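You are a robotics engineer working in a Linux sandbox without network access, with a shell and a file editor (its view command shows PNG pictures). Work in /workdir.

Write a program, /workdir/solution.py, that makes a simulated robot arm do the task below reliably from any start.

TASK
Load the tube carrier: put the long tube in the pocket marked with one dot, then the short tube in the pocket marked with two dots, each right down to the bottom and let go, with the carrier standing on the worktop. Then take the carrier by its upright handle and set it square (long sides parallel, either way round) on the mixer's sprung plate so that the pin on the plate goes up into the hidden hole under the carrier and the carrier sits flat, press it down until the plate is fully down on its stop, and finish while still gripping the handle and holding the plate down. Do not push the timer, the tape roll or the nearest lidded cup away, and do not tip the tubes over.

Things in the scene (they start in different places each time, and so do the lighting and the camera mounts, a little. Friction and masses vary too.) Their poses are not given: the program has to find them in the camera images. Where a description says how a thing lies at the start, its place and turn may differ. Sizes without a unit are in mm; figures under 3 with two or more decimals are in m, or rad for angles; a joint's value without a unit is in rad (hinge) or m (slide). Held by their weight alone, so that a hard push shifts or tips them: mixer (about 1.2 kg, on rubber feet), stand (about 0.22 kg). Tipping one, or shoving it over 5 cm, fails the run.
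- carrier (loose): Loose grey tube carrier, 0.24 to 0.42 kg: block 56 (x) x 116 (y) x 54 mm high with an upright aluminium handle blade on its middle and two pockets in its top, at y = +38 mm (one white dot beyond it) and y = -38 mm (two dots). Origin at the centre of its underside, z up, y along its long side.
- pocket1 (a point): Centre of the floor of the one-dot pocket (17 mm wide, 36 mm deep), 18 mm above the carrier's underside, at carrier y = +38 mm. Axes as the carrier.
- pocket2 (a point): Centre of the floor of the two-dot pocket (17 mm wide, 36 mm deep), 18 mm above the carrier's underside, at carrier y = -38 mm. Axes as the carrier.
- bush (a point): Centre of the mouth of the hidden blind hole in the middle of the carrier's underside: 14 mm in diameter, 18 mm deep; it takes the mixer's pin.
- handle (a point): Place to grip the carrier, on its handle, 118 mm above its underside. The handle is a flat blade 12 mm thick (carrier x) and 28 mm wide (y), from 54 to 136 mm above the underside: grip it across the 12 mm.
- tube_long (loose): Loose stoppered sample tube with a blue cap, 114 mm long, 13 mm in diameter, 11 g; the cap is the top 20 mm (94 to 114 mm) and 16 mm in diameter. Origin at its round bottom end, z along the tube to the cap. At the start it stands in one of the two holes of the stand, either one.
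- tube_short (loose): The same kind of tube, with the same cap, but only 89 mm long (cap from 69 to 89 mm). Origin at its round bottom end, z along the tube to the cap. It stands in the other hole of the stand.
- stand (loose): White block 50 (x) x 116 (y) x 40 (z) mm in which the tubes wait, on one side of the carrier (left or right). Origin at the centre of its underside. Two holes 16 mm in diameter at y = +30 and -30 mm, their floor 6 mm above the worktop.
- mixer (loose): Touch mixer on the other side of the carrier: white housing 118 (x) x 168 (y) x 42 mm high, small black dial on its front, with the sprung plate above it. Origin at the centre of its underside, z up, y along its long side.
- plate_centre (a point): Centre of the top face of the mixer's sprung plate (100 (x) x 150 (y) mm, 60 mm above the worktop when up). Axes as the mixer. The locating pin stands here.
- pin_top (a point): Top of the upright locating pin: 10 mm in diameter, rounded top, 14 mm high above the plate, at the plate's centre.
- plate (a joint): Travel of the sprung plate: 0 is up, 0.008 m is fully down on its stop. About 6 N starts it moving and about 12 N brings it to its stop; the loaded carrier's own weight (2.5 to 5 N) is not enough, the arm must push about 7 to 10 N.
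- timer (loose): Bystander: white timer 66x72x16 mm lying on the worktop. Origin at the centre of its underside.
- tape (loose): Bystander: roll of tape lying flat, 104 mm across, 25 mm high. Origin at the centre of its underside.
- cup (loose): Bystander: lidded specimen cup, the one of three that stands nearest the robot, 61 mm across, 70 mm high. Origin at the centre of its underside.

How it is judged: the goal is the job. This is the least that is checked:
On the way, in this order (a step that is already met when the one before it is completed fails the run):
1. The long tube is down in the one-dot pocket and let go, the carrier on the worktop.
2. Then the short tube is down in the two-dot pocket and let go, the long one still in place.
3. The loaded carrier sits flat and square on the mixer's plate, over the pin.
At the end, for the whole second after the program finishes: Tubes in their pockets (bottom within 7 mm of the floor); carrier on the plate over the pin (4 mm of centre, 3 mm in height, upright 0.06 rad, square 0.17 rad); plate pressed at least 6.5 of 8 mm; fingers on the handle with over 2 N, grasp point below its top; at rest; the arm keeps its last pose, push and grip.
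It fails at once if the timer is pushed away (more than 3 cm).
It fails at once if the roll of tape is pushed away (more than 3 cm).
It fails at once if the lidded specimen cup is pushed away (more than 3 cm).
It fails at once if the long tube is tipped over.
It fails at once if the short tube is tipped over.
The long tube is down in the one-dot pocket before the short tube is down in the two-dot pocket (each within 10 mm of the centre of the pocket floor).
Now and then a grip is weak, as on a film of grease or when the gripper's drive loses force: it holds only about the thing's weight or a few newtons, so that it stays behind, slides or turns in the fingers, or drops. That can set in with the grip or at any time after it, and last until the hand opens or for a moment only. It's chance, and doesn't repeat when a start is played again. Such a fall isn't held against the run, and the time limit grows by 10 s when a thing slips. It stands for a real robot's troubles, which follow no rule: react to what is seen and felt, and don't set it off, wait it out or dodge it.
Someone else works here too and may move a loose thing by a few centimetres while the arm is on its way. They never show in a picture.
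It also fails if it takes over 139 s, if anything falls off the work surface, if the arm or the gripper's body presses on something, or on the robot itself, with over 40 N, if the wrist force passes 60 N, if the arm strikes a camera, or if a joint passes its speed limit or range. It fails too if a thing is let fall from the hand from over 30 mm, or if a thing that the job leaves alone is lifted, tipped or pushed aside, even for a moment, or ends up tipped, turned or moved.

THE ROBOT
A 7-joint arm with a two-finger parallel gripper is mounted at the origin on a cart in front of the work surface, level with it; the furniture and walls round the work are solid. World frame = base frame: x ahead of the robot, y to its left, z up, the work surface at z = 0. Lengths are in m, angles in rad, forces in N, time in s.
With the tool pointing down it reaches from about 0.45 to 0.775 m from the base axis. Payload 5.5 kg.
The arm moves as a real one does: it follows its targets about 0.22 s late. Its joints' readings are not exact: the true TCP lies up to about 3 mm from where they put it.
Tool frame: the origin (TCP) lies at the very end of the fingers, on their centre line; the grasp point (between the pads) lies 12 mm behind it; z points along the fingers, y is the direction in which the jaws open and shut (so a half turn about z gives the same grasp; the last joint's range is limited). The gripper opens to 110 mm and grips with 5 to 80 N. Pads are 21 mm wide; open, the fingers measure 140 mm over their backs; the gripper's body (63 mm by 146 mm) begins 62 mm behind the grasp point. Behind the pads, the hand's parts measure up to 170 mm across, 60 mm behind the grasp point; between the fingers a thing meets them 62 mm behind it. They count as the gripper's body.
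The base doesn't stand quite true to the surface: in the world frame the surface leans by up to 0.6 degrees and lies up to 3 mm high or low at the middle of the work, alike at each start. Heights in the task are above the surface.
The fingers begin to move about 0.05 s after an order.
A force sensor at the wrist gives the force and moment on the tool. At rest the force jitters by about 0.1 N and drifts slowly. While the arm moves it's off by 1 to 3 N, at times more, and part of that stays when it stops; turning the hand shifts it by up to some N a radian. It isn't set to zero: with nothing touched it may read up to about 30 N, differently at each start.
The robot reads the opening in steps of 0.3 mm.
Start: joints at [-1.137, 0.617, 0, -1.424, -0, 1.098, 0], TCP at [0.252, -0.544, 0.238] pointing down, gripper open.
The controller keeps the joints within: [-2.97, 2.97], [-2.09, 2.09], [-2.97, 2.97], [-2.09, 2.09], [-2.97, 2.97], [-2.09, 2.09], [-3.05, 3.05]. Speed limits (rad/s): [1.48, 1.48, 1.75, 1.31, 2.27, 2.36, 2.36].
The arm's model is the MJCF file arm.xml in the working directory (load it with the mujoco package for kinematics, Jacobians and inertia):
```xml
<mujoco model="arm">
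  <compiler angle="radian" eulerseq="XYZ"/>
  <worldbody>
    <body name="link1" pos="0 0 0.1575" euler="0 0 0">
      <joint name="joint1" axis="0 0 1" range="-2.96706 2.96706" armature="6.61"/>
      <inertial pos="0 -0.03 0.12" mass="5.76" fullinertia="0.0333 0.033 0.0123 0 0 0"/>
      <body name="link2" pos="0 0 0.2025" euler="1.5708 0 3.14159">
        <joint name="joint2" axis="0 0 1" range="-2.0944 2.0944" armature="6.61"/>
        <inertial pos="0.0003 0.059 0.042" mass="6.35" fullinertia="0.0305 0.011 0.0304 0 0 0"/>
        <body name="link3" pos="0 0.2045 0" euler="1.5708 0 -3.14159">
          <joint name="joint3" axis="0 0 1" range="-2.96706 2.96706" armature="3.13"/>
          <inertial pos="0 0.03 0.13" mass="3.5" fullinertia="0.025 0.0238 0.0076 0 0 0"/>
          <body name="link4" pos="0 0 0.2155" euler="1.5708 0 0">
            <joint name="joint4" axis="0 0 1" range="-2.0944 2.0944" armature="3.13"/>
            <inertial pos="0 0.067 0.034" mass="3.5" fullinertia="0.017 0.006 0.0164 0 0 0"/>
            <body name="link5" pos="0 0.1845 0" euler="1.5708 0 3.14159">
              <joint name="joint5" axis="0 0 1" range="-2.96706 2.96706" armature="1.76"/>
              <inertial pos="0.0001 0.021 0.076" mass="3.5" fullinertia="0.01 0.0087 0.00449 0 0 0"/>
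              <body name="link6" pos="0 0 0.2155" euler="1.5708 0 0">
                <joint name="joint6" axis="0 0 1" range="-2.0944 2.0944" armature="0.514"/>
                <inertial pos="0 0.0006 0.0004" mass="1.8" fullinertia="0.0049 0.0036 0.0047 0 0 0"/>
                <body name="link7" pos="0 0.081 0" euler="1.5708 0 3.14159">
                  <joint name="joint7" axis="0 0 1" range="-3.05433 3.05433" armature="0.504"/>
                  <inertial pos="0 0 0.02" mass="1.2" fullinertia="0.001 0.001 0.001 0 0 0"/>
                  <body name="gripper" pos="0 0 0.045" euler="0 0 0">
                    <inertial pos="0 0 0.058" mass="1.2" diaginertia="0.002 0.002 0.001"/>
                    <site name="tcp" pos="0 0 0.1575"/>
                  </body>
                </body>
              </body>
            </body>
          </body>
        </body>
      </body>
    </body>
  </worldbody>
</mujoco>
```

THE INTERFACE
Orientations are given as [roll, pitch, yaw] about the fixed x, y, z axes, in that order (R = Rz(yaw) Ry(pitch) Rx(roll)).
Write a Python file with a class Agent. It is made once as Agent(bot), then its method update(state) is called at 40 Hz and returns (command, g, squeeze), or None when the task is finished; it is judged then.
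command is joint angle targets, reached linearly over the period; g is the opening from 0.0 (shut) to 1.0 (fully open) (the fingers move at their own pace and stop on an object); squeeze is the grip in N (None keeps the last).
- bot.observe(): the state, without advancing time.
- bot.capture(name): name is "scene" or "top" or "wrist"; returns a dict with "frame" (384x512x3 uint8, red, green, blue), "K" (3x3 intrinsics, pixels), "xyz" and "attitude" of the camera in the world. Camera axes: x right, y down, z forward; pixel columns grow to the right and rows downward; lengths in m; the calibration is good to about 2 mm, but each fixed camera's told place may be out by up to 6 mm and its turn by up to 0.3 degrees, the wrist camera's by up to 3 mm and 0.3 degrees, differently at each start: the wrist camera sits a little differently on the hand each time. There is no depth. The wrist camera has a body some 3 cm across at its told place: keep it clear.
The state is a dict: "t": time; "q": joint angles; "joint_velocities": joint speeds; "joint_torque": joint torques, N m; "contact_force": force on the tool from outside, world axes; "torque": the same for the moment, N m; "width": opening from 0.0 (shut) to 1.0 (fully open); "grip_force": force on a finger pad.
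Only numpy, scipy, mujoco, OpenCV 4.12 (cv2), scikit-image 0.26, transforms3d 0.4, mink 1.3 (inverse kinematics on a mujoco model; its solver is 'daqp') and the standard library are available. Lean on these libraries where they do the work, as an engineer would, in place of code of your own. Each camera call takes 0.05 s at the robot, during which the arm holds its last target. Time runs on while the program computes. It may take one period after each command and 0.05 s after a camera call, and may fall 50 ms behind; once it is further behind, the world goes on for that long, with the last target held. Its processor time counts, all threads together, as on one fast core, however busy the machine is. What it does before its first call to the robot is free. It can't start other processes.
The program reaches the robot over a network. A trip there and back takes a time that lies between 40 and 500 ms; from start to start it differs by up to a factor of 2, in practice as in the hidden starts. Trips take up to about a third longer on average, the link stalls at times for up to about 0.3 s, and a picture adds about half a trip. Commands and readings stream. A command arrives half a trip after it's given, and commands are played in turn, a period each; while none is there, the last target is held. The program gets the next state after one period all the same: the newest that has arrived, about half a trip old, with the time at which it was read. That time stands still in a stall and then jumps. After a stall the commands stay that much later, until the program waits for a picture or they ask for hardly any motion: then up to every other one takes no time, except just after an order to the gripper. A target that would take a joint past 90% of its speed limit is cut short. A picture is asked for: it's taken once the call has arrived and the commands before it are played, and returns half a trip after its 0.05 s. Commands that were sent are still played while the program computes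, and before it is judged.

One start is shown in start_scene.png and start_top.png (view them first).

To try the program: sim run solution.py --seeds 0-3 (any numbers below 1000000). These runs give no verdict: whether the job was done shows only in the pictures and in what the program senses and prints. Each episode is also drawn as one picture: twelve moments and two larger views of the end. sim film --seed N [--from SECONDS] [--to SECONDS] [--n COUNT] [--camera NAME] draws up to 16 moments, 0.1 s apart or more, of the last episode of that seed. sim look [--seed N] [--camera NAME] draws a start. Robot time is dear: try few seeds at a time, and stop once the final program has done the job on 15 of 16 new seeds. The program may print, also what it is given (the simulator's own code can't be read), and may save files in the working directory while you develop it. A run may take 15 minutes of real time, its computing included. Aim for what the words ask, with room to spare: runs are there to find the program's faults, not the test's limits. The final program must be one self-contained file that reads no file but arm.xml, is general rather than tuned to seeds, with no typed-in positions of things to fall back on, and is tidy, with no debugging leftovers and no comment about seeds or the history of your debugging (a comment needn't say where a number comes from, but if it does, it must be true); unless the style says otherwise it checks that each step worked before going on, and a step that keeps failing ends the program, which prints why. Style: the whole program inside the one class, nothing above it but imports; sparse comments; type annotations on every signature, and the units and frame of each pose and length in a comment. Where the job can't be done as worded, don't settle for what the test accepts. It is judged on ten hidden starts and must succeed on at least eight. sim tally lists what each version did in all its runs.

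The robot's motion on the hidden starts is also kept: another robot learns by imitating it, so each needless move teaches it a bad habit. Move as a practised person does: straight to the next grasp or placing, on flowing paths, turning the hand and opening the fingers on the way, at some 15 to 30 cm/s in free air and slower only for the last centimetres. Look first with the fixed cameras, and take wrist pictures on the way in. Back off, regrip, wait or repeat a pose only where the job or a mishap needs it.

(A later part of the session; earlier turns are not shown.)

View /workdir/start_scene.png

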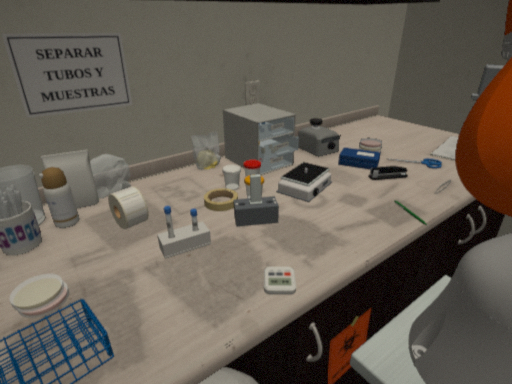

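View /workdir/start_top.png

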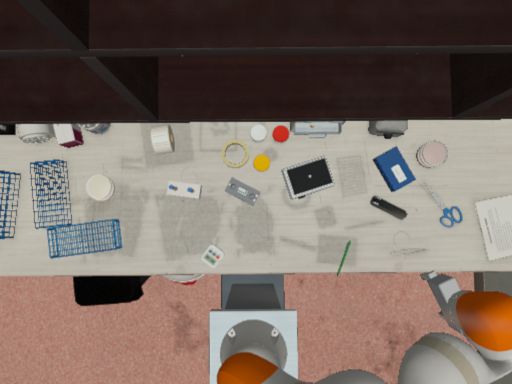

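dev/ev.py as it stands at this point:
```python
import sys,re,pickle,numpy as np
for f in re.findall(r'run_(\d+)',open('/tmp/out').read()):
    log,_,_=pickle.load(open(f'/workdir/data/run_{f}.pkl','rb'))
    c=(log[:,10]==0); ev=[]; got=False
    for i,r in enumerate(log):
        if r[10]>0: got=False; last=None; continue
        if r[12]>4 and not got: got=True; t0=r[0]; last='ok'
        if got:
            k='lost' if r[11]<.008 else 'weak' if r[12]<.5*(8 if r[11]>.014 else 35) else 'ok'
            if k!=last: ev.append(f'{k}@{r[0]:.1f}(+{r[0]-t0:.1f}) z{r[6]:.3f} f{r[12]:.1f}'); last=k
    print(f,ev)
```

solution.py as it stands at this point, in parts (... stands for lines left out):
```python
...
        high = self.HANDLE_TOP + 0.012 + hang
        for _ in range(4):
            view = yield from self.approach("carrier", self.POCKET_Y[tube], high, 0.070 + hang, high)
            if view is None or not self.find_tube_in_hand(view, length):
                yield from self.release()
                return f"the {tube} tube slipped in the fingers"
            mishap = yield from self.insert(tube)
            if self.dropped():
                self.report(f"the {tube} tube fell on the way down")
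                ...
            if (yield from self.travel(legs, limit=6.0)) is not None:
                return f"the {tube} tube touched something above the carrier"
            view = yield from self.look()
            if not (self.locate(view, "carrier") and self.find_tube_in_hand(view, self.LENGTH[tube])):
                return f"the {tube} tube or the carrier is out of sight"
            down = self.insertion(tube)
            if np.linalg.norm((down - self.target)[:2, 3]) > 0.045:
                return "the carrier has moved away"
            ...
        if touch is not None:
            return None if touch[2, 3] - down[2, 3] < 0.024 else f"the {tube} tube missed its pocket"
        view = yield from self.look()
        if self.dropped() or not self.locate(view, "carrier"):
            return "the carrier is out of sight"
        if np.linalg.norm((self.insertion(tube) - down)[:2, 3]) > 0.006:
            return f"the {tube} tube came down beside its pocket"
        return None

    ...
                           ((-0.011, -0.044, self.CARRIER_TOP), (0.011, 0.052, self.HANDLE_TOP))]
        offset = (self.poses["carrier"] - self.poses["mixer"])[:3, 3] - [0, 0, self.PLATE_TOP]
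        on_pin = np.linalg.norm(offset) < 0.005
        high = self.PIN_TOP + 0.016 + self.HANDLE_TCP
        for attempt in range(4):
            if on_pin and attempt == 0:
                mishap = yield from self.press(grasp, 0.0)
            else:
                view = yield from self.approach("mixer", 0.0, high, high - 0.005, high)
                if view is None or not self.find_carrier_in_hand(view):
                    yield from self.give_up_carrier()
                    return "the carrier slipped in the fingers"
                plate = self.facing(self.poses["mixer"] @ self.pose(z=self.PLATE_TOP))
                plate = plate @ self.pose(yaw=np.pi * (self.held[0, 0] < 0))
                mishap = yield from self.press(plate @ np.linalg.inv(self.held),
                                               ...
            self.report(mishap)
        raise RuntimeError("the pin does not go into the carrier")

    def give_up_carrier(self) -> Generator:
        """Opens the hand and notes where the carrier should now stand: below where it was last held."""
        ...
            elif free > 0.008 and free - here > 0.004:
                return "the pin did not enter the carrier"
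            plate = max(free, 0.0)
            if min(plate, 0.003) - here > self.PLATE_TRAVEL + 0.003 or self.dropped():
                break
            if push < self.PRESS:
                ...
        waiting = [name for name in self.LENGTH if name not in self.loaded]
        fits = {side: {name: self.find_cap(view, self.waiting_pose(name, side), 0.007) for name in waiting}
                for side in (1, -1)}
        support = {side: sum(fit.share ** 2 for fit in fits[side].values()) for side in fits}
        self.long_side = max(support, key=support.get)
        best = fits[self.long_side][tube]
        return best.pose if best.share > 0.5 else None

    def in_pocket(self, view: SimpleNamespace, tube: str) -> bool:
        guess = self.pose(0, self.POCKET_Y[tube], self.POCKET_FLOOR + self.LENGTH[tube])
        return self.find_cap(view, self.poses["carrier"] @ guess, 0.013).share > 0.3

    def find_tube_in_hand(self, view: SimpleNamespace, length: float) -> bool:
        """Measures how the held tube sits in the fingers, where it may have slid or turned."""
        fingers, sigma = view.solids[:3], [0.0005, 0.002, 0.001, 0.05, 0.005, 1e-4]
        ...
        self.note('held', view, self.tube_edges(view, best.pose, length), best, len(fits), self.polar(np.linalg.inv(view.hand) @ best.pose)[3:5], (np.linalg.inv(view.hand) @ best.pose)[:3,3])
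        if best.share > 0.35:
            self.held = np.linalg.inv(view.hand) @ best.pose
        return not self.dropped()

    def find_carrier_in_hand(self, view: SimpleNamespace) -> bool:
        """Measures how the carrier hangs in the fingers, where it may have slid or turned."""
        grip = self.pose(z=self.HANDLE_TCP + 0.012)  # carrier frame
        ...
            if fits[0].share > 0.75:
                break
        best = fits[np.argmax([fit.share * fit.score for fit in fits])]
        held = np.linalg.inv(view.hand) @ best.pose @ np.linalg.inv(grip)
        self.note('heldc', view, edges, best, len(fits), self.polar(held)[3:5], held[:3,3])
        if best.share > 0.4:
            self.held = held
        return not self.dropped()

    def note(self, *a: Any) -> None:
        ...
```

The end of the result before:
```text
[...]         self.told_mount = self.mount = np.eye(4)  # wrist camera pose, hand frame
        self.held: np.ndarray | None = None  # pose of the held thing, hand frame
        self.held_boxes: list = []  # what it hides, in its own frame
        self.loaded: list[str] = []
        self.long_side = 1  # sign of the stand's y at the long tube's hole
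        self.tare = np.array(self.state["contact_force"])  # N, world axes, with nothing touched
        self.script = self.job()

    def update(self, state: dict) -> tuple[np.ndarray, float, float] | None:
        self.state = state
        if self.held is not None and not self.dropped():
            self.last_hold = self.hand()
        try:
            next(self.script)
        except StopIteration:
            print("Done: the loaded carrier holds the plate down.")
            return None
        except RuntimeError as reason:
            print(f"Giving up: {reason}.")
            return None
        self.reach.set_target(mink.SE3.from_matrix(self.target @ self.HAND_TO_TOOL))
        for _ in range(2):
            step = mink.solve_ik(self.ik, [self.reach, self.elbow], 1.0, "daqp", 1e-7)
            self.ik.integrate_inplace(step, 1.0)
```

```bash
cd /workdir; echo "run_185724 run_186288" > /tmp/out; python dev/ev.py; cp solution.py dev/v2.py; python - <<'E'
import re
s=open('solution.py').read()
def rep(a,b):
    global s
    assert s.count(a)==1,a
    s=s.replace(a,b)
s='\n'.join(l for l in s.split('\n') if not re.match(r"\s*(self\.note\(|print\('  |self\.total = )",l))
s=s[:s.index("    def note(")].rstrip()+'\n'
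rep("sum(fit.share ** 2 for fit in fits[side].values())","sum(fit.share * fit.score for fit in fits[side].values())")
rep("best.pose if best.share > 0.5 else None","best.pose if best.share > 0.5 and best.score > 10 else None")
rep("self.PLATE_TRAVEL + 0.003 or","self.PLATE_TRAVEL + 0.0022 or")
rep("""        high = self.PIN_TOP + 0.016 + self.HANDLE_TCP
""","")
rep("""                view = yield from self.approach("mixer", 0.0, high, high - 0.005, high)
                if view is None or not self.find_carrier_in_hand(view):
                    yield from self.give_up_carrier()
                    return "the carrier slipped in the fingers"
""","""                high = self.PIN_TOP + 0.020 - self.held[2, 3]
                view = yield from self.approach("mixer", 0.0, high, high - 0.008, high)
                if view is None:
                    yield from self.let_carrier_go()
                    return "the carrier slipped in the fingers"
                self.measure_held_carrier(view)
""")
s=s.replace("give_up_carrier","let_carrier_go")
rep("""            if view is None or not self.find_tube_in_hand(view, length):
                yield from self.release()
                return f"the {tube} tube slipped in the fingers"
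""","""            if view is None:
                yield from self.release()
                return f"the {tube} tube slipped in the fingers"
            self.measure_held_tube(view, length)
""")
rep("""            if not (self.locate(view, "carrier") and self.find_tube_in_hand(view, self.LENGTH[tube])):
                return f"the {tube} tube or the carrier is out of sight"
""","""            if self.dropped() or not self.locate(view, "carrier"):
                return "the carrier is out of sight"
            self.measure_held_tube(view, self.LENGTH[tube])
""")
rep("def find_tube_in_hand(self, view: SimpleNamespace, length: float) -> bool:","def measure_held_tube(self, view: SimpleNamespace, length: float) -> None:")
rep("def find_carrier_in_hand(self, view: SimpleNamespace) -> bool:","def measure_held_carrier(self, view: SimpleNamespace) -> None:")
s=s.replace("        return not self.dropped()\n","")
rep("""        held = np.linalg.inv(view.hand) @ best.pose @ np.linalg.inv(grip)
        if best.share > 0.4:
            self.held = held
""","""        if best.share > 0.4:
            self.held = np.linalg.inv(view.hand) @ best.pose @ np.linalg.inv(grip)
""")
open('solution.py','w').write(s)
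E
sed -n 85,1000p solution.py | head -330
```

```bash
cd /workdir; sed -n 415,1000p solution.py; awk 'length>110{print FILENAME": "FNR": "length}' solution.py
```

```text
185724 ['weak@30.9(+3.2) z0.194 f5.0']
186288 ['weak@20.7(+0.2) z0.078 f2.3', 'weak@24.9(+0.3) z0.078 f4.0', 'lost@36.6(+1.1) z0.140 f0.0', 'weak@36.9(+1.4) z0.182 f0.0']
            self.ik.integrate_inplace(step, 1.0)
        return self.ik.q.copy(), self.opening / self.STROKE, self.squeeze

    # ---- The job ----

    def job(self) -> Generator:
        views = self.survey(["mixer", "stand", "carrier"])
        self.long_side = max((1, -1), key=partial(self.caps_evidence, views))
        self.calibrate()
        for tube in ("long", "short"):
            yield from self.persist(f"load the {tube} tube", self.load, tube)
        yield from self.persist("press the carrier onto the mixer", self.mix)

    def persist(self, what: str, attempt: Callable[..., Generator], *args: str) -> Generator:
        """Repeats a step, which returns what went wrong or None."""
        for _ in range(4):
            mishap = yield from attempt(*args)
            if mishap is None:
                return
            self.report(mishap)
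        raise RuntimeError(f"could not {what}")

    def report(self, mishap: str) -> None:
        print(f"{self.state['t']:.1f} s: {mishap}.")

    def load(self, tube: str) -> Generator:
        height = self.STAND_FLOOR + self.LENGTH[tube] + 0.025
        for _ in range(2):
            view = yield from self.approach("stand", self.hole(tube, self.long_side), height)
            cap = self.find_in_stand(view, tube)
            if cap is not None:
                break
        else:
            return (yield from self.seek(tube))
        grasp = self.facing(cap) @ self.pose(z=-self.CAP_TCP)
        if not (yield from self.grasp(grasp, 0.030, self.TUBE_GRIP, 0.016)):
            return f"the fingers missed the {tube} tube"
        self.held = self.pose(z=self.CAP_TCP)
        self.held_boxes = [((-0.009, -0.009, -self.LENGTH[tube]), (0.009, 0.009, 0))]
        return (yield from self.place(tube))

    def place(self, tube: str) -> Generator:
        length = self.LENGTH[tube]
        hang = length - self.CAP_TCP  # m, tube bottom below the TCP
        high = self.HANDLE_TOP + 0.012 + hang
        for _ in range(4):
            view = yield from self.approach("carrier", self.POCKET_Y[tube], high, 0.070 + hang, high)
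            if view is None:
                yield from self.release()
                return f"the {tube} tube slipped in the fingers"
            self.measure_held_tube(view, length)
            mishap = yield from self.insert(tube)
            if self.dropped():
                self.report(f"the {tube} tube fell on the way down")
                yield from self.release()
                return (yield from self.seek(tube))
            if mishap is None:
                yield from self.release()
                self.loaded.append(tube)
                return None
            self.report(mishap)
        raise RuntimeError(f"the {tube} tube does not go into its pocket")

    def insertion(self, tube: str) -> np.ndarray:
        """Hand pose that stands the held tube on the floor of its pocket."""
        floor = self.facing(self.poses["carrier"] @ self.pose(0, self.POCKET_Y[tube], self.POCKET_FLOOR))
        return floor @ self.pose(z=self.LENGTH[tube]) @ np.linalg.inv(self.held)

    def insert(self, tube: str) -> Generator:
        """Lowers the held tube from above the handle until it meets the floor of its pocket."""
        depth = self.CARRIER_TOP - self.POCKET_FLOOR
        down = self.insertion(tube)
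        legs = [(self.clear_of_cabinet(self.level_with(down)), self.NEAR),
                (self.raised(down, depth + 0.016), 0.2)]
        if not self.loaded:  # the carrier has so far been seen only from afar
            if (yield from self.travel(legs, limit=6.0)) is not None:
                return f"the {tube} tube touched something above the carrier"
            view = yield from self.look()
            if self.dropped() or not self.locate(view, "carrier"):
                return "the carrier is out of sight"
            self.measure_held_tube(view, self.LENGTH[tube])
            down = self.insertion(tube)
            if np.linalg.norm((down - self.target)[:2, 3]) > 0.045:
                return "the carrier has moved away"
            legs = [(self.raised(down, depth + 0.014), 0.08)]
        # A tube pushed up in the fingers must not bring the palm down on the handle.
        lowest = self.poses["carrier"][2, 3] + 0.068 - down[2, 3]
        legs += [(self.raised(down, max(rise, lowest)), speed)
                 for rise, speed in ((depth + 0.004, 0.08), (0.003, 0.04), (-0.0012, 0.02))]
        touch = yield from self.travel(legs, 0.35, limit=4.5, settle=True)
        if touch is not None:
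            return None if touch[2, 3] - down[2, 3] < 0.024 else f"the {tube} tube missed its pocket"
        view = yield from self.look()
        if self.dropped() or not self.locate(view, "carrier"):
            return "the carrier is out of sight"
        if np.linalg.norm((self.insertion(tube) - down)[:2, 3]) > 0.006:
            return f"the {tube} tube came down beside its pocket"
        return None

    def seek(self, tube: str) -> Generator:
        """A tube that is neither in the stand nor in the hand may have dropped into its pocket."""
        view = yield from self.approach("carrier", 0.0, self.HOVER)
        if not self.in_pocket(view, tube):
            raise RuntimeError(f"the {tube} tube stands neither in the stand nor in its pocket")
        self.loaded.append(tube)

    def mix(self) -> Generator:
        view = yield from self.approach("carrier", 0.0, self.HOVER)
        for tube in self.loaded:
            if not self.in_pocket(view, tube):
                return f"the {tube} tube is not seen in its pocket"
        grasp = self.facing(self.poses["carrier"]) @ self.pose(z=self.HANDLE_TCP)
        if not (yield from self.grasp(grasp, 0.045, self.HANDLE_GRIP, 0.012)):
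            return "the fingers missed the handle"
        self.held = np.linalg.inv(grasp) @ self.poses["carrier"]
        self.held_boxes = [((-0.030, -0.060, -0.002), (0.030, 0.060, self.CARRIER_TOP + 0.002)),
                           ((-0.011, -0.044, self.CARRIER_TOP), (0.011, 0.052, self.HANDLE_TOP))]
        offset = (self.poses["carrier"] - self.poses["mixer"])[:3, 3] - [0, 0, self.PLATE_TOP]
        on_pin = np.linalg.norm(offset) < 0.005
        for attempt in range(4):
            if on_pin and attempt == 0:
                mishap = yield from self.press(grasp, 0.0)
            else:
                high = self.PIN_TOP + 0.020 - self.held[2, 3]
                view = yield from self.approach("mixer", 0.0, high, high - 0.008, high)
                if view is None:
                    yield from self.let_carrier_go()
                    return "the carrier slipped in the fingers"
                self.measure_held_carrier(view)
                plate = self.facing(self.poses["mixer"] @ self.pose(z=self.PLATE_TOP))
                plate = plate @ self.pose(yaw=np.pi * (self.held[0, 0] < 0))
                mishap = yield from self.press(plate @ np.linalg.inv(self.held),
                                               self.PIN_TOP - self.PLATE_TOP)
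            if mishap is None or self.held is None:
                return mishap
            self.report(mishap)
        raise RuntimeError("the pin does not go into the carrier")

    def let_carrier_go(self) -> Generator:
        """Opens the hand and notes where the carrier should now stand: below where it was last held."""
        pose = self.last_hold @ self.held
        over_plate = np.all(np.abs((np.linalg.inv(self.poses["mixer"]) @ pose)[:2, 3]) < [0.05, 0.075])
        z = self.poses["mixer"][2, 3] + self.PLATE_TOP if over_plate else 0.0
        self.poses["carrier"] = self.pose(*pose[:2, 3], z, yaw=self.yaw(pose))
        self.height_doubt["carrier"] = 0.004
        yield from self.release()

    def press(self, seated: np.ndarray, pin: float) -> Generator:
        """Lowers the carrier over `pin` m of pin to the hand pose `seated`, then on to the plate's stop.

        Heights here are the hand's, above `seated`. The readings come late, so the command never
        leads the last height without contact by much more than the plate can give.
        """
        if pin:
            above = self.raised(seated, max(self.target[2, 3] - seated[2, 3] - 0.004, pin + 0.008))
            yield from self.travel([(above, 0.07), (self.raised(seated, pin - 0.002), self.SLOW)], 0.3)
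        z = self.target[2, 3] - seated[2, 3]
        free, firm_since, zero = 1.1 * pin, None, self.tare[2]
        for _ in self.wait(10.0):
            push = self.state["contact_force"][2] - zero
            here = self.hand()[2, 3] - seated[2, 3]
            if push < 2.5:
                free = min(free, here)
                zero += 0.1 * push if here > 0.005 else 0.0
            elif free > 0.008 and free - here > 0.004:
                return "the pin did not enter the carrier"
            plate = max(free, 0.0)
            if min(plate, 0.003) - here > self.PLATE_TRAVEL + 0.0022 or self.dropped():
                break
            if push < self.PRESS:
                firm_since = None
                lowest = min(plate - self.PLATE_TRAVEL - 0.0002, here - 0.0005)
                creep = 4e-5 * (self.PRESS + 3 - push)  # m/s
                z = min(z - creep * self.PERIOD, max(z - 0.015 * self.PERIOD, lowest))
            elif firm_since is None:
                firm_since = self.state["t"]
            elif self.state["t"] - firm_since > 0.3:
                if not self.over_pin():
                    return "the carrier is not over the pin"
                if self.state["contact_force"][2] - zero > self.PRESS - 1:
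                    return None
            self.target = self.raised(seated, z)
            yield
        yield from self.let_carrier_go()
        return "the fingers slid on the handle"

    # ---- Motion ----

    @staticmethod
    def raised(pose: np.ndarray, rise: float) -> np.ndarray:
        pose = pose.copy()
        pose[2, 3] += rise
        return pose

    def level_with(self, pose: np.ndarray) -> np.ndarray:
        return self.raised(pose, self.target[2, 3] - pose[2, 3])

    def facing(self, pose: np.ndarray) -> np.ndarray:
        """The upright pose at this place, or its half turn, whichever suits the last joint."""
        middle = np.arctan2(pose[1, 3], pose[0, 3]) + np.pi / 2
        yaws = self.yaw(pose) + np.pi * np.arange(-2, 3)
        yaws = yaws[np.abs(yaws - middle) < 2.95]
        yaw = yaws[np.abs(yaws - self.polar(self.target)[5]).argmin()]
        return self.pose(*pose[:3, 3], yaw=yaw)

    @staticmethod
    def clear_of_cabinet(pose: np.ndarray) -> np.ndarray:
        """Draws a high hand pose back so that the wrist passes the wall cabinet's lower edge."""
        edge_x, edge_z = 0.71, 0.55  # m, world frame
        wrist_rise, wrist_radius = 0.2835, 0.090  # m, above the TCP and round that point
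        pose = pose.copy()
        gap = max(edge_z - wrist_rise - pose[2, 3], 0.0)
        if gap < wrist_radius:
            pose[0, 3] = min(pose[0, 3], edge_x - np.sqrt(wrist_radius ** 2 - gap ** 2))
        return pose

    @staticmethod
    def polar(pose: np.ndarray) -> np.ndarray:
        """Radius, bearing, height, roll, pitch and yaw, the yaw within the last joint's turn."""
        x, y, z = pose[:3, 3]
        roll, pitch, yaw = Rotation.from_matrix(pose[:3, :3]).as_euler("xyz")
        bearing = np.arctan2(y, x)
        low = bearing - np.pi / 2
        return np.array([np.hypot(x, y), bearing, z, roll, pitch, low + (yaw - low) % (2 * np.pi)])

    def wait(self, duration: float) -> Generator:
        for _ in range(round(duration / self.PERIOD)):
            yield

    def dropped(self) -> bool:
        return self.held is not None and self.width() < 0.008

    def weak_at_pickup(self) -> bool:
        """The grip has gone weak while the thing can still be put straight back."""
        return (self.held is not None and self.state["grip_force"] < 0.3 * self.squeeze
                and np.linalg.norm((self.target - self.pickup)[:3, 3]) < 0.025)

    def travel(self, legs: Sequence[tuple[np.ndarray, float]], blend: float = 0.45,
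               limit: float = 25.0, settle: bool = False,
               halt: Callable[[], bool] | None = None) -> Generator:
        """One smooth move through (hand pose, speed) legs, its corners rounded over `blend` s.

        Brakes if the held thing is lost. If the hand is pushed up with over `limit`, or hard from
        any side, it goes back to the pose at which that was felt and returns this pose.
        """
        knots, times = [self.polar(self.target)], [0.0]
        for pose, speed in legs:
            knot = self.polar(pose)
            step = knot - knots[-1]
            distance = np.linalg.norm(step[:3] * [1, (knot[0] + knots[-1][0]) / 2, 1])
            turning = np.linalg.norm(step[3:]) / self.TURN
            times.append(times[-1] + max(distance / speed, turning, 1e-3))
            knots.append(knot)
        window = np.hanning(round(blend / self.PERIOD) + 2)[1:-1]
        end = times[-1]
        for tick in range(1, round((end + blend + 2.0) / self.PERIOD)):
            moments = np.minimum((tick - np.arange(len(window))) * self.PERIOD, end)
            radius, bearing, z, *angles = (np.average(np.interp(moments, times, column), weights=window)
                                           for column in np.transpose(knots))
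            self.target = self.pose(radius * np.cos(bearing), radius * np.sin(bearing), z, *angles)
            yield
            force = self.state["contact_force"] - self.tare
            if force[2] > limit or np.linalg.norm(force) > 25.0:
                self.target = self.hand()
                return self.target
            if halt is not None and halt():
                break
            if self.dropped():
                end = min(end, tick * self.PERIOD)
            arrived = not settle or np.linalg.norm((self.hand() - self.target)[:3, 3]) < 0.0002
            if moments[-1] >= end and arrived:
                break
        return None

    def route(self, goal: np.ndarray, lift: float, cruise: float) -> list[tuple[np.ndarray, float]]:
        """Legs to a hand pose: straight up to world height `lift`, across no lower than `cruise`."""
        start, legs = self.target, []
        way = (goal - start)[:2, 3]
        distance = np.linalg.norm(way) + 1e-9
        if distance < 0.045:
            cruise = goal[2, 3]
        lift = min(lift, cruise)
        if start[2, 3] < lift:
            legs.append((self.raised(start, lift - start[2, 3]), 0.2))
        for pose, side in ((start, 1), (goal, -1)):
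            if pose[2, 3] < cruise - 0.003:
                shoulder = self.raised(pose, cruise - pose[2, 3])
                shoulder[:2, 3] += side * way * min(0.5, 0.035 / distance)
                legs.append((self.clear_of_cabinet(shoulder), self.FREE))
        return legs + [(goal, self.FREE)]

    def approach(self, name: str, y: float, height: float,
                 lift: float = 0.150, cruise: float = HOVER) -> Generator:
        """Brings the TCP to `height` over the point `y` of a thing and finds the thing from there.

        Returns the wrist view, or None if the held thing slipped on the way.
        """
        for _ in range(4):
            aim = self.poses[name] @ self.pose(0, y, height)
            base = max(self.poses[name][2, 3], 0.0)
            legs = self.route(self.clear_of_cabinet(self.facing(aim)), base + lift, base + cruise)
            if (yield from self.travel(legs, 0.55, halt=self.weak_at_pickup)) is not None:
                self.report(f"the hand bumped into something on its way to the {name}")
                yield from self.wait(0.8)
                continue
            if self.weak_at_pickup():
                yield from self.travel([(self.pickup, 0.06)], 0.25)
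                yield from self.wait(0.2)
                return None
            view = None if self.dropped() else (yield from self.look())
            if self.dropped():
                return None
            if not self.locate(view, name):
                self.report(f"the {name} is not where it was")
                self.survey([name])
            elif np.linalg.norm((self.poses[name] @ self.pose(0, y, height) - aim)[:2, 3]) < 0.03:
                return view
        raise RuntimeError(f"could not get a close look at the {name}")

    def look(self) -> Generator:
        yield from self.wait(0.1)
        view = self.wrist_view()
        self.tare = np.array(self.state["contact_force"])
        return view

    def grasp(self, pose: np.ndarray, rise: float, squeeze: float, size: float) -> Generator:
        """Comes down the last `rise` onto a hand pose and grips; true if `size` is in the jaws."""
        legs = [(self.raised(pose, rise), self.NEAR), (self.raised(pose, 0.008), 0.1), (pose, 0.05)]
        if (yield from self.travel(legs, limit=8.0)) is not None:
            return False
```

```text
        yield from self.wait(0.15)
        self.opening, self.squeeze, self.pickup = 0.0, squeeze, pose
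        for _ in self.wait(1.5):
            yield
            if self.state["grip_force"] > 0.5 * squeeze or self.width() < size / 2:
                break
        if abs(self.width() - size) < 0.002 and self.state["grip_force"] > 0.5 * squeeze:
            return True
        yield from self.release()
        return False

    def release(self) -> Generator:
        self.held, self.held_boxes, self.opening = None, [], self.OPENING
        yield from self.wait(0.15)

    # ---- Geometry ----

    @staticmethod
    def pose(x: float = 0.0, y: float = 0.0, z: float = 0.0,
             roll: float = 0.0, pitch: float = 0.0, yaw: float = 0.0) -> np.ndarray:
        pose = np.eye(4)
        pose[:3, :3] = Rotation.from_euler("xyz", [roll, pitch, yaw]).as_matrix()
        pose[:3, 3] = x, y, z
        return pose

    @staticmethod
    def yaw(pose: np.ndarray) -> float:
        return float(np.arctan2(pose[1, 0], pose[0, 0]))

    @staticmethod
    def apply(pose: np.ndarray, points: np.ndarray) -> np.ndarray:
        return points @ pose[:3, :3].T + pose[:3, 3]

    def hand(self) -> np.ndarray:
        """Hand pose by the latest joint readings."""
        self.fk.update(np.array(self.state["q"]))
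        return self.fk.get_transform_frame_to_world("tcp", "site").as_matrix() @ self.HAND_TO_TOOL

    def width(self) -> float:
        return self.state["width"] * self.STROKE  # m

    # ---- Shapes ----
    # In the thing's own frame, m. An edge sample is a row of point (3), tangent (3), outward
    # direction (3) and contrast (+1 brighter inside, -1 darker inside, 0 either). A box is a
    # pair of opposite corners and hides what lies behind it.

    @staticmethod
    def line(a: Sequence[float], b: Sequence[float], outward: Sequence[float],
             contrast: int = 0, step: float = 0.003) -> np.ndarray:
        span = np.subtract(b, a)
        count = max(2, round(np.linalg.norm(span) / step))
        points = a + np.outer((np.arange(count) + 0.5) / count, span)
        rest = np.r_[span / np.linalg.norm(span), outward, contrast]
        return np.c_[points, np.tile(rest, (count, 1))]

    @staticmethod
    def circle(x: float, y: float, z: float, radius: float,
               contrast: int = 0, count: int = 16) -> np.ndarray:
        angle = np.arange(count) * 2 * np.pi / count
        outward = np.c_[np.cos(angle), np.sin(angle), np.zeros(count)]
        return np.c_[[x, y, z] + radius * outward, np.cross([0, 0, 1], outward), outward,
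                     np.full(count, contrast)]

    def rectangle(self, hx: float, hy: float, z: float, contrast: int = 0) -> np.ndarray:
        return np.vstack(
            [self.line((s * hx, -hy, z), (s * hx, hy, z), (s, 0, 0), contrast) for s in (1, -1)]
            + [self.line((-hx, s * hy, z), (hx, s * hy, z), (0, s, 0), contrast) for s in (1, -1)])

    def make_shapes(self) -> dict[str, SimpleNamespace]:
        top = self.CARRIER_TOP
        dots = [(0.0, self.DOT_Y), (self.DOT_X, -self.DOT_Y), (-self.DOT_X, -self.DOT_Y)]
        carrier = SimpleNamespace(
            edges=np.vstack(
                [self.rectangle(0.028, 0.058, top), self.rectangle(0.010, 0.017, top + 0.002, 1)]
                + [self.circle(x, y, top, 0.004, 1, 12) for x, y in dots]
                + [self.circle(0, y, top, 0.0103) for y in self.POCKET_Y.values()]),
            foot=self.rectangle(0.028, 0.058, 0.0, -1), faintest=self.FAINT,
            boxes=[((-0.028, -0.058, 0), (0.028, 0.058, top)),
                   ((-0.007, -0.015, top), (0.007, 0.015, self.HANDLE_TOP))])
        stand = SimpleNamespace(
            edges=self.rectangle(0.025, 0.058, self.STAND_TOP, 1),
            foot=self.rectangle(0.025, 0.058, 0.0), faintest=self.FAINT,
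            boxes=[((-0.025, -0.058, 0), (0.025, 0.058, self.STAND_TOP))])
        mixer = SimpleNamespace(
            edges=self.rectangle(0.047, 0.072, self.PLATE_TOP, -1),
            foot=self.rectangle(0.059, 0.084, 0.0), faintest=7 * self.FAINT,
            boxes=[((-0.059, -0.084, 0), (0.059, 0.084, 0.042))])
        return {"carrier": carrier, "stand": stand, "mixer": mixer}

    def pad_edges(self) -> np.ndarray:
        """Outline of the open pads as the wrist camera sees it, hand frame."""
        edges = []
        for s in (1, -1):
            face, back, y, z = s * self.width() / 2, s * (self.width() / 2 + 0.0026), 0.0104, 0.026
            edges += [self.line((face, -y, 0), (face, y, 0), (-s, 0, 0), -1, 0.001),
                      self.line((face, y, 0), (face, y, z), (0, 1, 0), -1, 0.001),
                      self.line((back, -y, z), (back, y, z), (s, 0, 0), -1, 0.001),
                      self.line((back, -y, 0), (back, -y, z), (0, -1, 0), -1, 0.001),
                      self.line((face, -y, 0), (face + s * 0.014, -y, 0), (0, -1, 0), -1, 0.001)]
        return np.vstack(edges)

    def tube_edges(self, view: SimpleNamespace, pose: np.ndarray, length: float) -> np.ndarray:
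        """Outline of a tube from this view, of its cap alone if `length` is 0.

        The tube frame lies at the top of the cap, z up the tube.
        """
        eye = self.apply(np.linalg.inv(pose), view.camera[:3, 3])
        front = np.r_[eye[:2], 0] / np.linalg.norm(eye[:2])
        side, up = np.cross([0, 0, 1], front), np.array([0, 0, 1.0])
        radius, depth = 0.0077, 0.012  # m, the blue part of the cap
        top, face, rim = (self.circle(0, 0, z, r, count=32)
                          for z, r in ((0, radius), (0, 0.0065), (-depth, radius)))
        facing = top[:, 6:9] @ eye
        edges = [top[facing < 0.010], face[facing > 0.025], rim[facing >= 0.010]]
        if np.linalg.norm(eye[:2]) > 0.03:
            edges += [self.line(radius * out - depth * up, radius * out, out) for out in (side, -side)]
        if length:
            tip = (0.0065 - length) * up
            edges += [self.line(0.0065 * out + tip, 0.0065 * out - 0.035 * up, out, step=0.004)
                      for out in (side, -side)]
            ray = (eye - tip) / np.linalg.norm(eye - tip)
            angle = np.linspace(-1.3, 1.3, 15)[:, None]
            out = np.cos(angle) * np.cross(side, ray) + np.sin(angle) * side
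            edges.append(np.c_[tip + 0.0065 * out, np.cross(ray, out), out, np.zeros(len(out))])
        return np.vstack(edges)

    # ---- Vision ----

    def make_view(self, picture: dict, camera: np.ndarray) -> SimpleNamespace:
        """A picture with its camera pose and the solids (pose, box) that block its sight."""
        image = cv2.GaussianBlur(picture["frame"].astype(np.float32), (0, 0), 0.6)
        red, green, blue = cv2.split(image)
        grey = (red + green + blue) / 3
        return SimpleNamespace(image=image, grey=grey, blue=(blue - red) / (grey + 20),
                               K=np.array(picture["K"]), camera=camera, solids=[])

    def fixed_view(self, name: str) -> SimpleNamespace:
        picture = self.bot.capture(name)
        return self.make_view(picture, self.pose(*picture["xyz"], *picture["attitude"]))

    def wrist_view(self) -> SimpleNamespace:
        picture = self.bot.capture("wrist")
        self.state = self.bot.observe()
        hand = self.pose(*picture["xyz"], *picture["attitude"]) @ np.linalg.inv(self.told_mount)
        view = self.make_view(picture, hand @ self.mount)
        gap = self.width() / 2
        view.hand = hand
        view.solids = [(hand, ((gap, -0.012, -0.001), (gap + 0.018, 0.012, 0.09))),
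                       (hand, ((-gap - 0.018, -0.012, -0.001), (-gap, 0.012, 0.09))),
                       (hand, ((-0.09, -0.033, 0.085), (0.09, 0.033, 0.13)))]
        view.solids += [(hand @ self.held, box) for box in self.held_boxes]
        return view

    def project(self, view: SimpleNamespace, points: np.ndarray) -> np.ndarray:
        """World points to pixels."""
        rays = self.apply(np.linalg.inv(view.camera), points) @ view.K.T
        return rays[..., :2] / rays[..., 2:]

    @staticmethod
    def sample(image: np.ndarray, pixels: np.ndarray) -> np.ndarray:
        grid = pixels.astype(np.float32).reshape(-1, pixels.shape[-2], 2)
        return cv2.remap(image, grid, None, cv2.INTER_LINEAR, borderMode=cv2.BORDER_REPLICATE)

    def in_sight(self, view: SimpleNamespace, points: np.ndarray, solids: list) -> np.ndarray:
        pixels = self.project(view, points)
        seen = np.all((pixels > 3) & (pixels < np.array(view.grey.shape[::-1]) - 4), axis=1)
        for pose, box in solids:
            inverse = np.linalg.inv(pose)
            eye = self.apply(inverse, view.camera[:3, 3])
            rays = self.apply(inverse, points) - eye + 1e-12
            crossings = (np.array(box)[:, None] - eye) / rays
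            enter, leave = crossings.min(0).max(1), crossings.max(0).min(1)
            seen &= (enter > leave) | (enter > 0.997) | (leave < 0)
        return seen

    def scan(self, view: SimpleNamespace, name: str, centre: np.ndarray, half: Sequence[int],
             cell: float, yaws: np.ndarray) -> np.ndarray:
        """Edge score [yaw, x, y] of a standing thing on a grid of +-half cells round a world point."""
        shape = self.shapes[name]
        edges = np.vstack([shape.edges, shape.foot])[::2]
        margin, bins = int(0.105 / cell), 16
        nx, ny = 2 * half[0] + 1, 2 * half[1] + 1
        grid = np.mgrid[-half[0] - margin:half[0] + margin + 1,
                        -half[1] - margin:half[1] + margin + 1, 0:1].reshape(3, -1).T * cell
        slopes, maps = {}, {}
        for z in np.unique(edges[:, 2].round(2)):
            level = edges[edges[:, 2].round(2) == z, 2].max()
            pixels = self.project(view, grid + centre + [0, 0, level])
            flat = self.sample(view.grey, pixels.reshape(nx + 2 * margin, -1, 2))
            flat = cv2.GaussianBlur(np.log(flat + 15), (0, 0), 0.7)
            gx, gy = np.gradient(flat)
            size = np.hypot(gx, gy) + 1e-6
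            strength = size / (size + 1.4 * shape.faintest)
            if view.solids:
                seen = self.in_sight(view, grid + centre + [0, 0, level], view.solids)
                strength = np.where(ndimage.binary_erosion(seen.reshape(size.shape)), strength, 0)
            slopes[z] = gx / size, gy / size, strength
        scores = np.zeros((len(yaws), nx, ny), np.float32)
        for score, yaw in zip(scores, yaws):
            turn, pose = self.pose(yaw=yaw), self.pose(*centre, yaw=yaw)
            own = [(pose, box) for box in shape.boxes]
            seen = edges[self.in_sight(view, self.apply(pose, edges[:, :3]), own)]
            cells = np.rint(self.apply(turn, seen[:, :3])[:, :2] / cell).astype(int) + margin
            angles = np.arctan2(seen[:, 7], seen[:, 6]) + yaw + np.pi * (seen[:, 9] > 0)
            sectors = np.rint(angles * bins / (2 * np.pi)).astype(int) % bins
            for (i, j), z, sector, signed in zip(cells, seen[:, 2].round(2), sectors, seen[:, 9] != 0):
                if (z, sector, signed) not in maps:
                    ux, uy, strength = slopes[z]
                    angle = np.float32(sector * 2 * np.pi / bins)
                    agree = ux * np.cos(angle) + uy * np.sin(angle)
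                    agree = np.maximum(agree, 0) if signed else agree
                    maps[z, sector, signed] = np.square(np.square(agree)) * strength
                score += maps[z, sector, signed][i:i + nx, j:j + ny]
            score /= max(len(seen), 1)
        return scores

    def fit(self, view: SimpleNamespace, edges: np.ndarray, guess: np.ndarray,
            sigma: Sequence[float], solids: list, reach: float = 4.0, faintest: float = FAINT) -> SimpleNamespace:
        """Pulls a pose onto the picture's edges within `reach` pixels.

        `sigma` is the doubt in the guess: 3 shifts (m) and 3 turns (rad) in the thing's frame.
        Returns the pose, the share of visible samples that found an edge, a score that also
        weighs how strong those edges are, and the doubt that is left.
        """
        edges = edges[self.in_sight(view, self.apply(guess, edges[:, :3]), solids)]
        if len(edges) < 12:
            return SimpleNamespace(pose=guess, share=0.0, score=0.0, doubt=np.array(sigma))
        points, contrast = edges[:, :3], edges[:, 9:]
        prior, change, pose = np.diag(1 / np.square(sigma)), np.zeros(6), guess
        for radius in (reach, reach, reach / 2, 1.5, 1.5):
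            pixels = self.project(view, self.apply(pose, points))
            motion = np.stack([self.project(view, self.apply(pose, points + 1e-5 * axis)) - pixels
                               for axis in np.eye(3)], axis=2) / 1e-5
            normal = np.einsum("nij,nj->ni", motion, edges[:, 3:6])[:, ::-1] * [1, -1]
            normal /= np.linalg.norm(normal, axis=1, keepdims=True) + 1e-9
            pull = np.einsum("ni,nij->nj", normal, motion)
            flip = np.where(np.sum(pull * edges[:, 6:9], axis=1, keepdims=True) < 0, -1, 1)
            normal, pull = normal * flip, pull * flip
            jacobian = np.c_[pull, np.cross(points, pull)]

            offsets = np.arange(-radius - 1, radius + 1.1, 0.5)
            profile = self.sample(view.image, pixels[:, None] + offsets[:, None] * normal[:, None])
            rise = profile[:, 2:] - profile[:, :-2]
            strength = np.where(contrast == 0, np.sqrt(np.mean(rise ** 2, axis=2)),
                                -contrast * rise.mean(axis=2))
            strength = strength / (profile.mean(axis=(1, 2))[:, None] + 20)
            before, here, after = strength[:, :-2], strength[:, 1:-1], strength[:, 2:]
            peak = (here >= before) & (here > after) & (here > faintest)
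            place = offsets[2:-2] + 0.25 * (after - before) / np.maximum(2 * here - before - after, 1e-9)
            merit = peak * here / (np.abs(here) + 0.05) / (1 + (offsets[2:-2] / radius) ** 2)
            best = np.arange(len(points)), merit.argmax(axis=1)
            found = peak[best]
            miss = np.where(found, place[best], 0.0)

            step = np.zeros(6)
            for scale in (radius / 2, radius / 3, radius / 4):
                weight = merit[best] / (1 + ((miss - jacobian @ step) / scale) ** 2) ** 2 / 0.6 ** 2
                information = jacobian.T @ (weight[:, None] * jacobian) + prior
                step = np.linalg.solve(information, jacobian.T @ (weight * miss) - prior @ change)
            change += step
            pose = guess @ self.pose(*change)
        hits = found & (np.abs(miss - jacobian @ step) < 0.8)
        score = np.sum(here[best][hits] / (here[best][hits] + 0.1))
        return SimpleNamespace(pose=pose, share=hits.mean(), score=score,
                               doubt=np.sqrt(np.diag(np.linalg.inv(information))))

    def calibrate(self) -> None:
        """Finds where the wrist camera really sits from the pads in its picture; arm at rest."""
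        picture = self.bot.capture("wrist")
        self.told_mount = np.linalg.inv(self.hand()) @ self.pose(*picture["xyz"], *picture["attitude"])
        view, edges = self.make_view(picture, self.told_mount), self.pad_edges()
        pads = self.fit(view, edges, np.eye(4), [0.003] * 6, [], reach=12)
        pads = self.fit(view, edges, pads.pose, [0.003] * 3 + [0.002] * 3, [])
        if pads.share < 0.5:
            raise RuntimeError("the wrist camera does not show the fingers")
        self.mount = np.linalg.inv(pads.pose) @ self.told_mount

    def survey(self, names: Sequence[str]) -> list[SimpleNamespace]:
        """Finds things anywhere within the arm's reach with the two fixed cameras."""
        views = [self.fixed_view("top"), self.fixed_view("scene")]
        centre, half, cell = np.array([0.56, 0.0, 0.0]), (62, 135), 0.0035  # world frame
        yaws = np.arange(-18, 18) * np.pi / 36
        places = np.moveaxis(np.mgrid[-half[0]:half[0] + 1, -half[1]:half[1] + 1, 0:1][..., 0], 0, -1)
        places = places * cell + centre
        for name in names:
            top, scene = (self.scan(view, name, centre, half, cell, yaws) for view in views)
            # The two cameras' calibrations may disagree by a few cells.
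            total = top + scene + 2 * np.sqrt(ndimage.maximum_filter(top, (1, 5, 5))
                                              * ndimage.maximum_filter(scene, (1, 5, 5)))
            if name == "carrier":  # its sides look dark from the scene camera
                tone = self.sample(views[1].grey, self.project(views[1], places + [0, 0, 0.025]))
                total += np.clip(1 - ndimage.uniform_filter(tone, 9) / np.median(tone), 0, 0.5)
            for other, pose in self.poses.items():
                if other != name:
                    inside = np.abs(self.apply(np.linalg.inv(pose), places)[..., :2])
                    total[:, np.all(inside < np.add(self.shapes[other].boxes[0][1][:2], 0.015), axis=2)] = 0
            k, i, j = np.unravel_index(total.argmax(), total.shape)
            if total.max() < 1.0:
                raise RuntimeError(f"the {name} is not to be seen")
            yaw = yaws[k]
            if name in self.poses and np.cos(yaw - self.yaw(self.poses[name])) < 0:
                yaw += np.pi
            self.poses[name], self.height_doubt[name] = self.pose(*places[i, j], yaw=yaw), 0.003
        return views

    def locate(self, view: SimpleNamespace, name: str) -> bool:
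        """Finds a standing thing near its last known pose in a wrist view."""
        shape, last = self.shapes[name], self.poses[name]
        half, cell = (35, 35), 0.002
        yaws = self.yaw(last) + np.arange(-12, 13) * 0.05
        scores = self.scan(view, name, last[:3, 3], half, cell, yaws)
        k, i, j = np.unravel_index(scores.argmax(), scores.shape)
        pose = self.pose(*(last[:3, 3] + np.array([i - half[0], j - half[1], 0]) * cell), yaw=yaws[k])
        solids = view.solids + [(pose, box) for box in shape.boxes]
        if name == "carrier" and not self.loaded and self.dots_reversed(view, pose, solids):
            pose = pose @ self.pose(yaw=np.pi)
        sigma = [0.005, 0.005, self.height_doubt[name], 0.002, 0.002, 0.05]
        fit = self.fit(view, shape.edges, pose, sigma, solids, faintest=shape.faintest)
        if fit.share < 0.45 or fit.doubt[:2].max() > 0.0015:
            return False
        self.poses[name] = self.pose(*fit.pose[:3, 3], yaw=self.yaw(fit.pose))
        self.height_doubt[name] = max(fit.doubt[2], 0.0006)
        return True

    def dots_reversed(self, view: SimpleNamespace, pose: np.ndarray, solids: list) -> bool:
        """Whether the single dot shows at the -y end of this carrier pose, the pair at the +y end."""
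        evidence = 0.0
        for end in (1, -1):
            spots = self.apply(pose, np.array([(x, end * self.DOT_Y, self.CARRIER_TOP)
                                               for x in (-self.DOT_X, 0, self.DOT_X)]))
            if self.in_sight(view, spots, solids).all():
                evidence += end * self.sample(view.grey, self.project(view, spots))[0] @ [-0.5, 1, -0.5]
        return evidence < 0

    def over_pin(self) -> bool:
        """Whether the held carrier is seen in the middle of the pressed plate, and square on it."""
        view = self.wrist_view()
        self.poses["mixer"] = self.raised(self.poses["mixer"], -self.PLATE_TRAVEL)
        seen = self.locate(view, "mixer")
        self.poses["mixer"] = self.raised(self.poses["mixer"], self.PLATE_TRAVEL)
        offset = np.linalg.inv(self.poses["mixer"]) @ view.hand @ self.held
        return seen and np.linalg.norm(offset[:2, 3]) < 0.006 and abs(offset[1, 0]) < 0.1

    def find_cap(self, view: SimpleNamespace, guess: np.ndarray, lean: float) -> SimpleNamespace:
        """Fits the cap of a standing tube within `lean` m sideways of the guessed tube pose."""
        shifts = np.mgrid[-lean:lean:19j, -lean:lean:19j, 0:1].reshape(3, -1).T[:, None]
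        outline = self.tube_edges(view, guess, 0.0)
        inner, outer = (
            self.sample(view.blue, self.project(view, shifts + self.apply(
                guess, outline[:, :3] + side * outline[:, 6:9]))).mean(axis=1)
            for side in (-0.0012, 0.0012))
        best = (inner - outer).argmax()
        start = self.pose(*shifts[best, 0]) @ guess
        fit = self.fit(view, outline, start, [0.002, 0.002, 0.0005, 0.02, 0.02, 1e-4], view.solids, 2.5)
        if inner[best] - outer[best] < 0.1:
            fit.share = 0.0
        return fit

    def hole(self, tube: str, long_side: int) -> float:
        """Where a tube stands along the stand's y, m."""
        return self.HOLE_Y * (long_side if tube == "long" else -long_side)

    def waiting_pose(self, tube: str, long_side: int) -> np.ndarray:
        top = self.STAND_FLOOR + self.LENGTH[tube]
        return self.poses["stand"] @ self.pose(0, self.hole(tube, long_side), top)

    def caps_evidence(self, views: Sequence[SimpleNamespace], long_side: int) -> float:
        """How blue the fixed cameras' pictures are where the caps would be."""
        caps = np.array([self.waiting_pose(tube, long_side)[:3, 3] for tube in self.LENGTH]) - [0, 0, 0.005]
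        return sum(self.sample(ndimage.gaussian_filter(view.blue, 2), self.project(view, caps)).sum()
                   for view in views)

    def find_in_stand(self, view: SimpleNamespace, tube: str) -> np.ndarray | None:
        """Pose of a tube in the stand, told from the other by the size and place of the caps."""
        waiting = [name for name in self.LENGTH if name not in self.loaded]
        fits = {side: {name: self.find_cap(view, self.waiting_pose(name, side), 0.007) for name in waiting}
                for side in (1, -1)}
        support = {side: sum(fit.share * fit.score for fit in fits[side].values()) for side in fits}
        self.long_side = max(support, key=support.get)
        best = fits[self.long_side][tube]
        return best.pose if best.share > 0.5 and best.score > 10 else None

    def in_pocket(self, view: SimpleNamespace, tube: str) -> bool:
        guess = self.pose(0, self.POCKET_Y[tube], self.POCKET_FLOOR + self.LENGTH[tube])
        return self.find_cap(view, self.poses["carrier"] @ guess, 0.013).share > 0.3

    def measure_held_tube(self, view: SimpleNamespace, length: float) -> None:
        """Measures how the held tube sits in the fingers, where it may have slid or turned."""
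        fingers, sigma = view.solids[:3], [0.0005, 0.002, 0.001, 0.05, 0.005, 1e-4]
        by_cap = self.width() > 0.0145
        slides = np.arange(-0.020, 0.026, 0.004) if by_cap else np.arange(0.022, 0.046, 0.004)
        guesses = [self.held] + [self.pose(roll=roll) @ self.pose(z=self.CAP_TCP + slide)
                                 for slide in slides for roll in (0.0, 0.08, -0.08, 0.2, -0.2)]
        fits = []
        for guess in view.hand @ np.array(guesses):
            fits.append(self.fit(view, self.tube_edges(view, guess, length), guess, sigma, fingers, 5.0))
            if fits[0].share > 0.72:
                break
        best = fits[np.argmax([fit.share * fit.score for fit in fits])]
        if best.share > 0.35:
            self.held = np.linalg.inv(view.hand) @ best.pose

    def measure_held_carrier(self, view: SimpleNamespace) -> None:
        """Measures how the carrier hangs in the fingers, where it may have slid or turned."""
        grip = self.pose(z=self.HANDLE_TCP + 0.012)  # carrier frame
        edges = self.shapes["carrier"].edges - np.r_[grip[:3, 3], np.zeros(7)]
        sigma = [0.0005, 0.001, 0.001, 0.02, 0.004, 0.004]
        guesses = [grip] + [grip @ self.pose(z=-slide, roll=roll)
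                            for slide in np.arange(0, 0.03, 0.004) for roll in np.arange(-3, 4) * 0.04]
        fits = []
        for guess in view.hand @ self.held @ np.array(guesses):
            solids = view.solids[:3] + [(guess @ np.linalg.inv(grip), self.held_boxes[1])]
            fits.append(self.fit(view, edges, guess, sigma, solids, 3.0, 3 * self.FAINT))
            if fits[0].share > 0.75:
                break
        best = fits[np.argmax([fit.share * fit.score for fit in fits])]
        if best.share > 0.4:
            self.held = np.linalg.inv(view.hand) @ best.pose @ np.linalg.inv(grip)
solution.py: 632: 114
```

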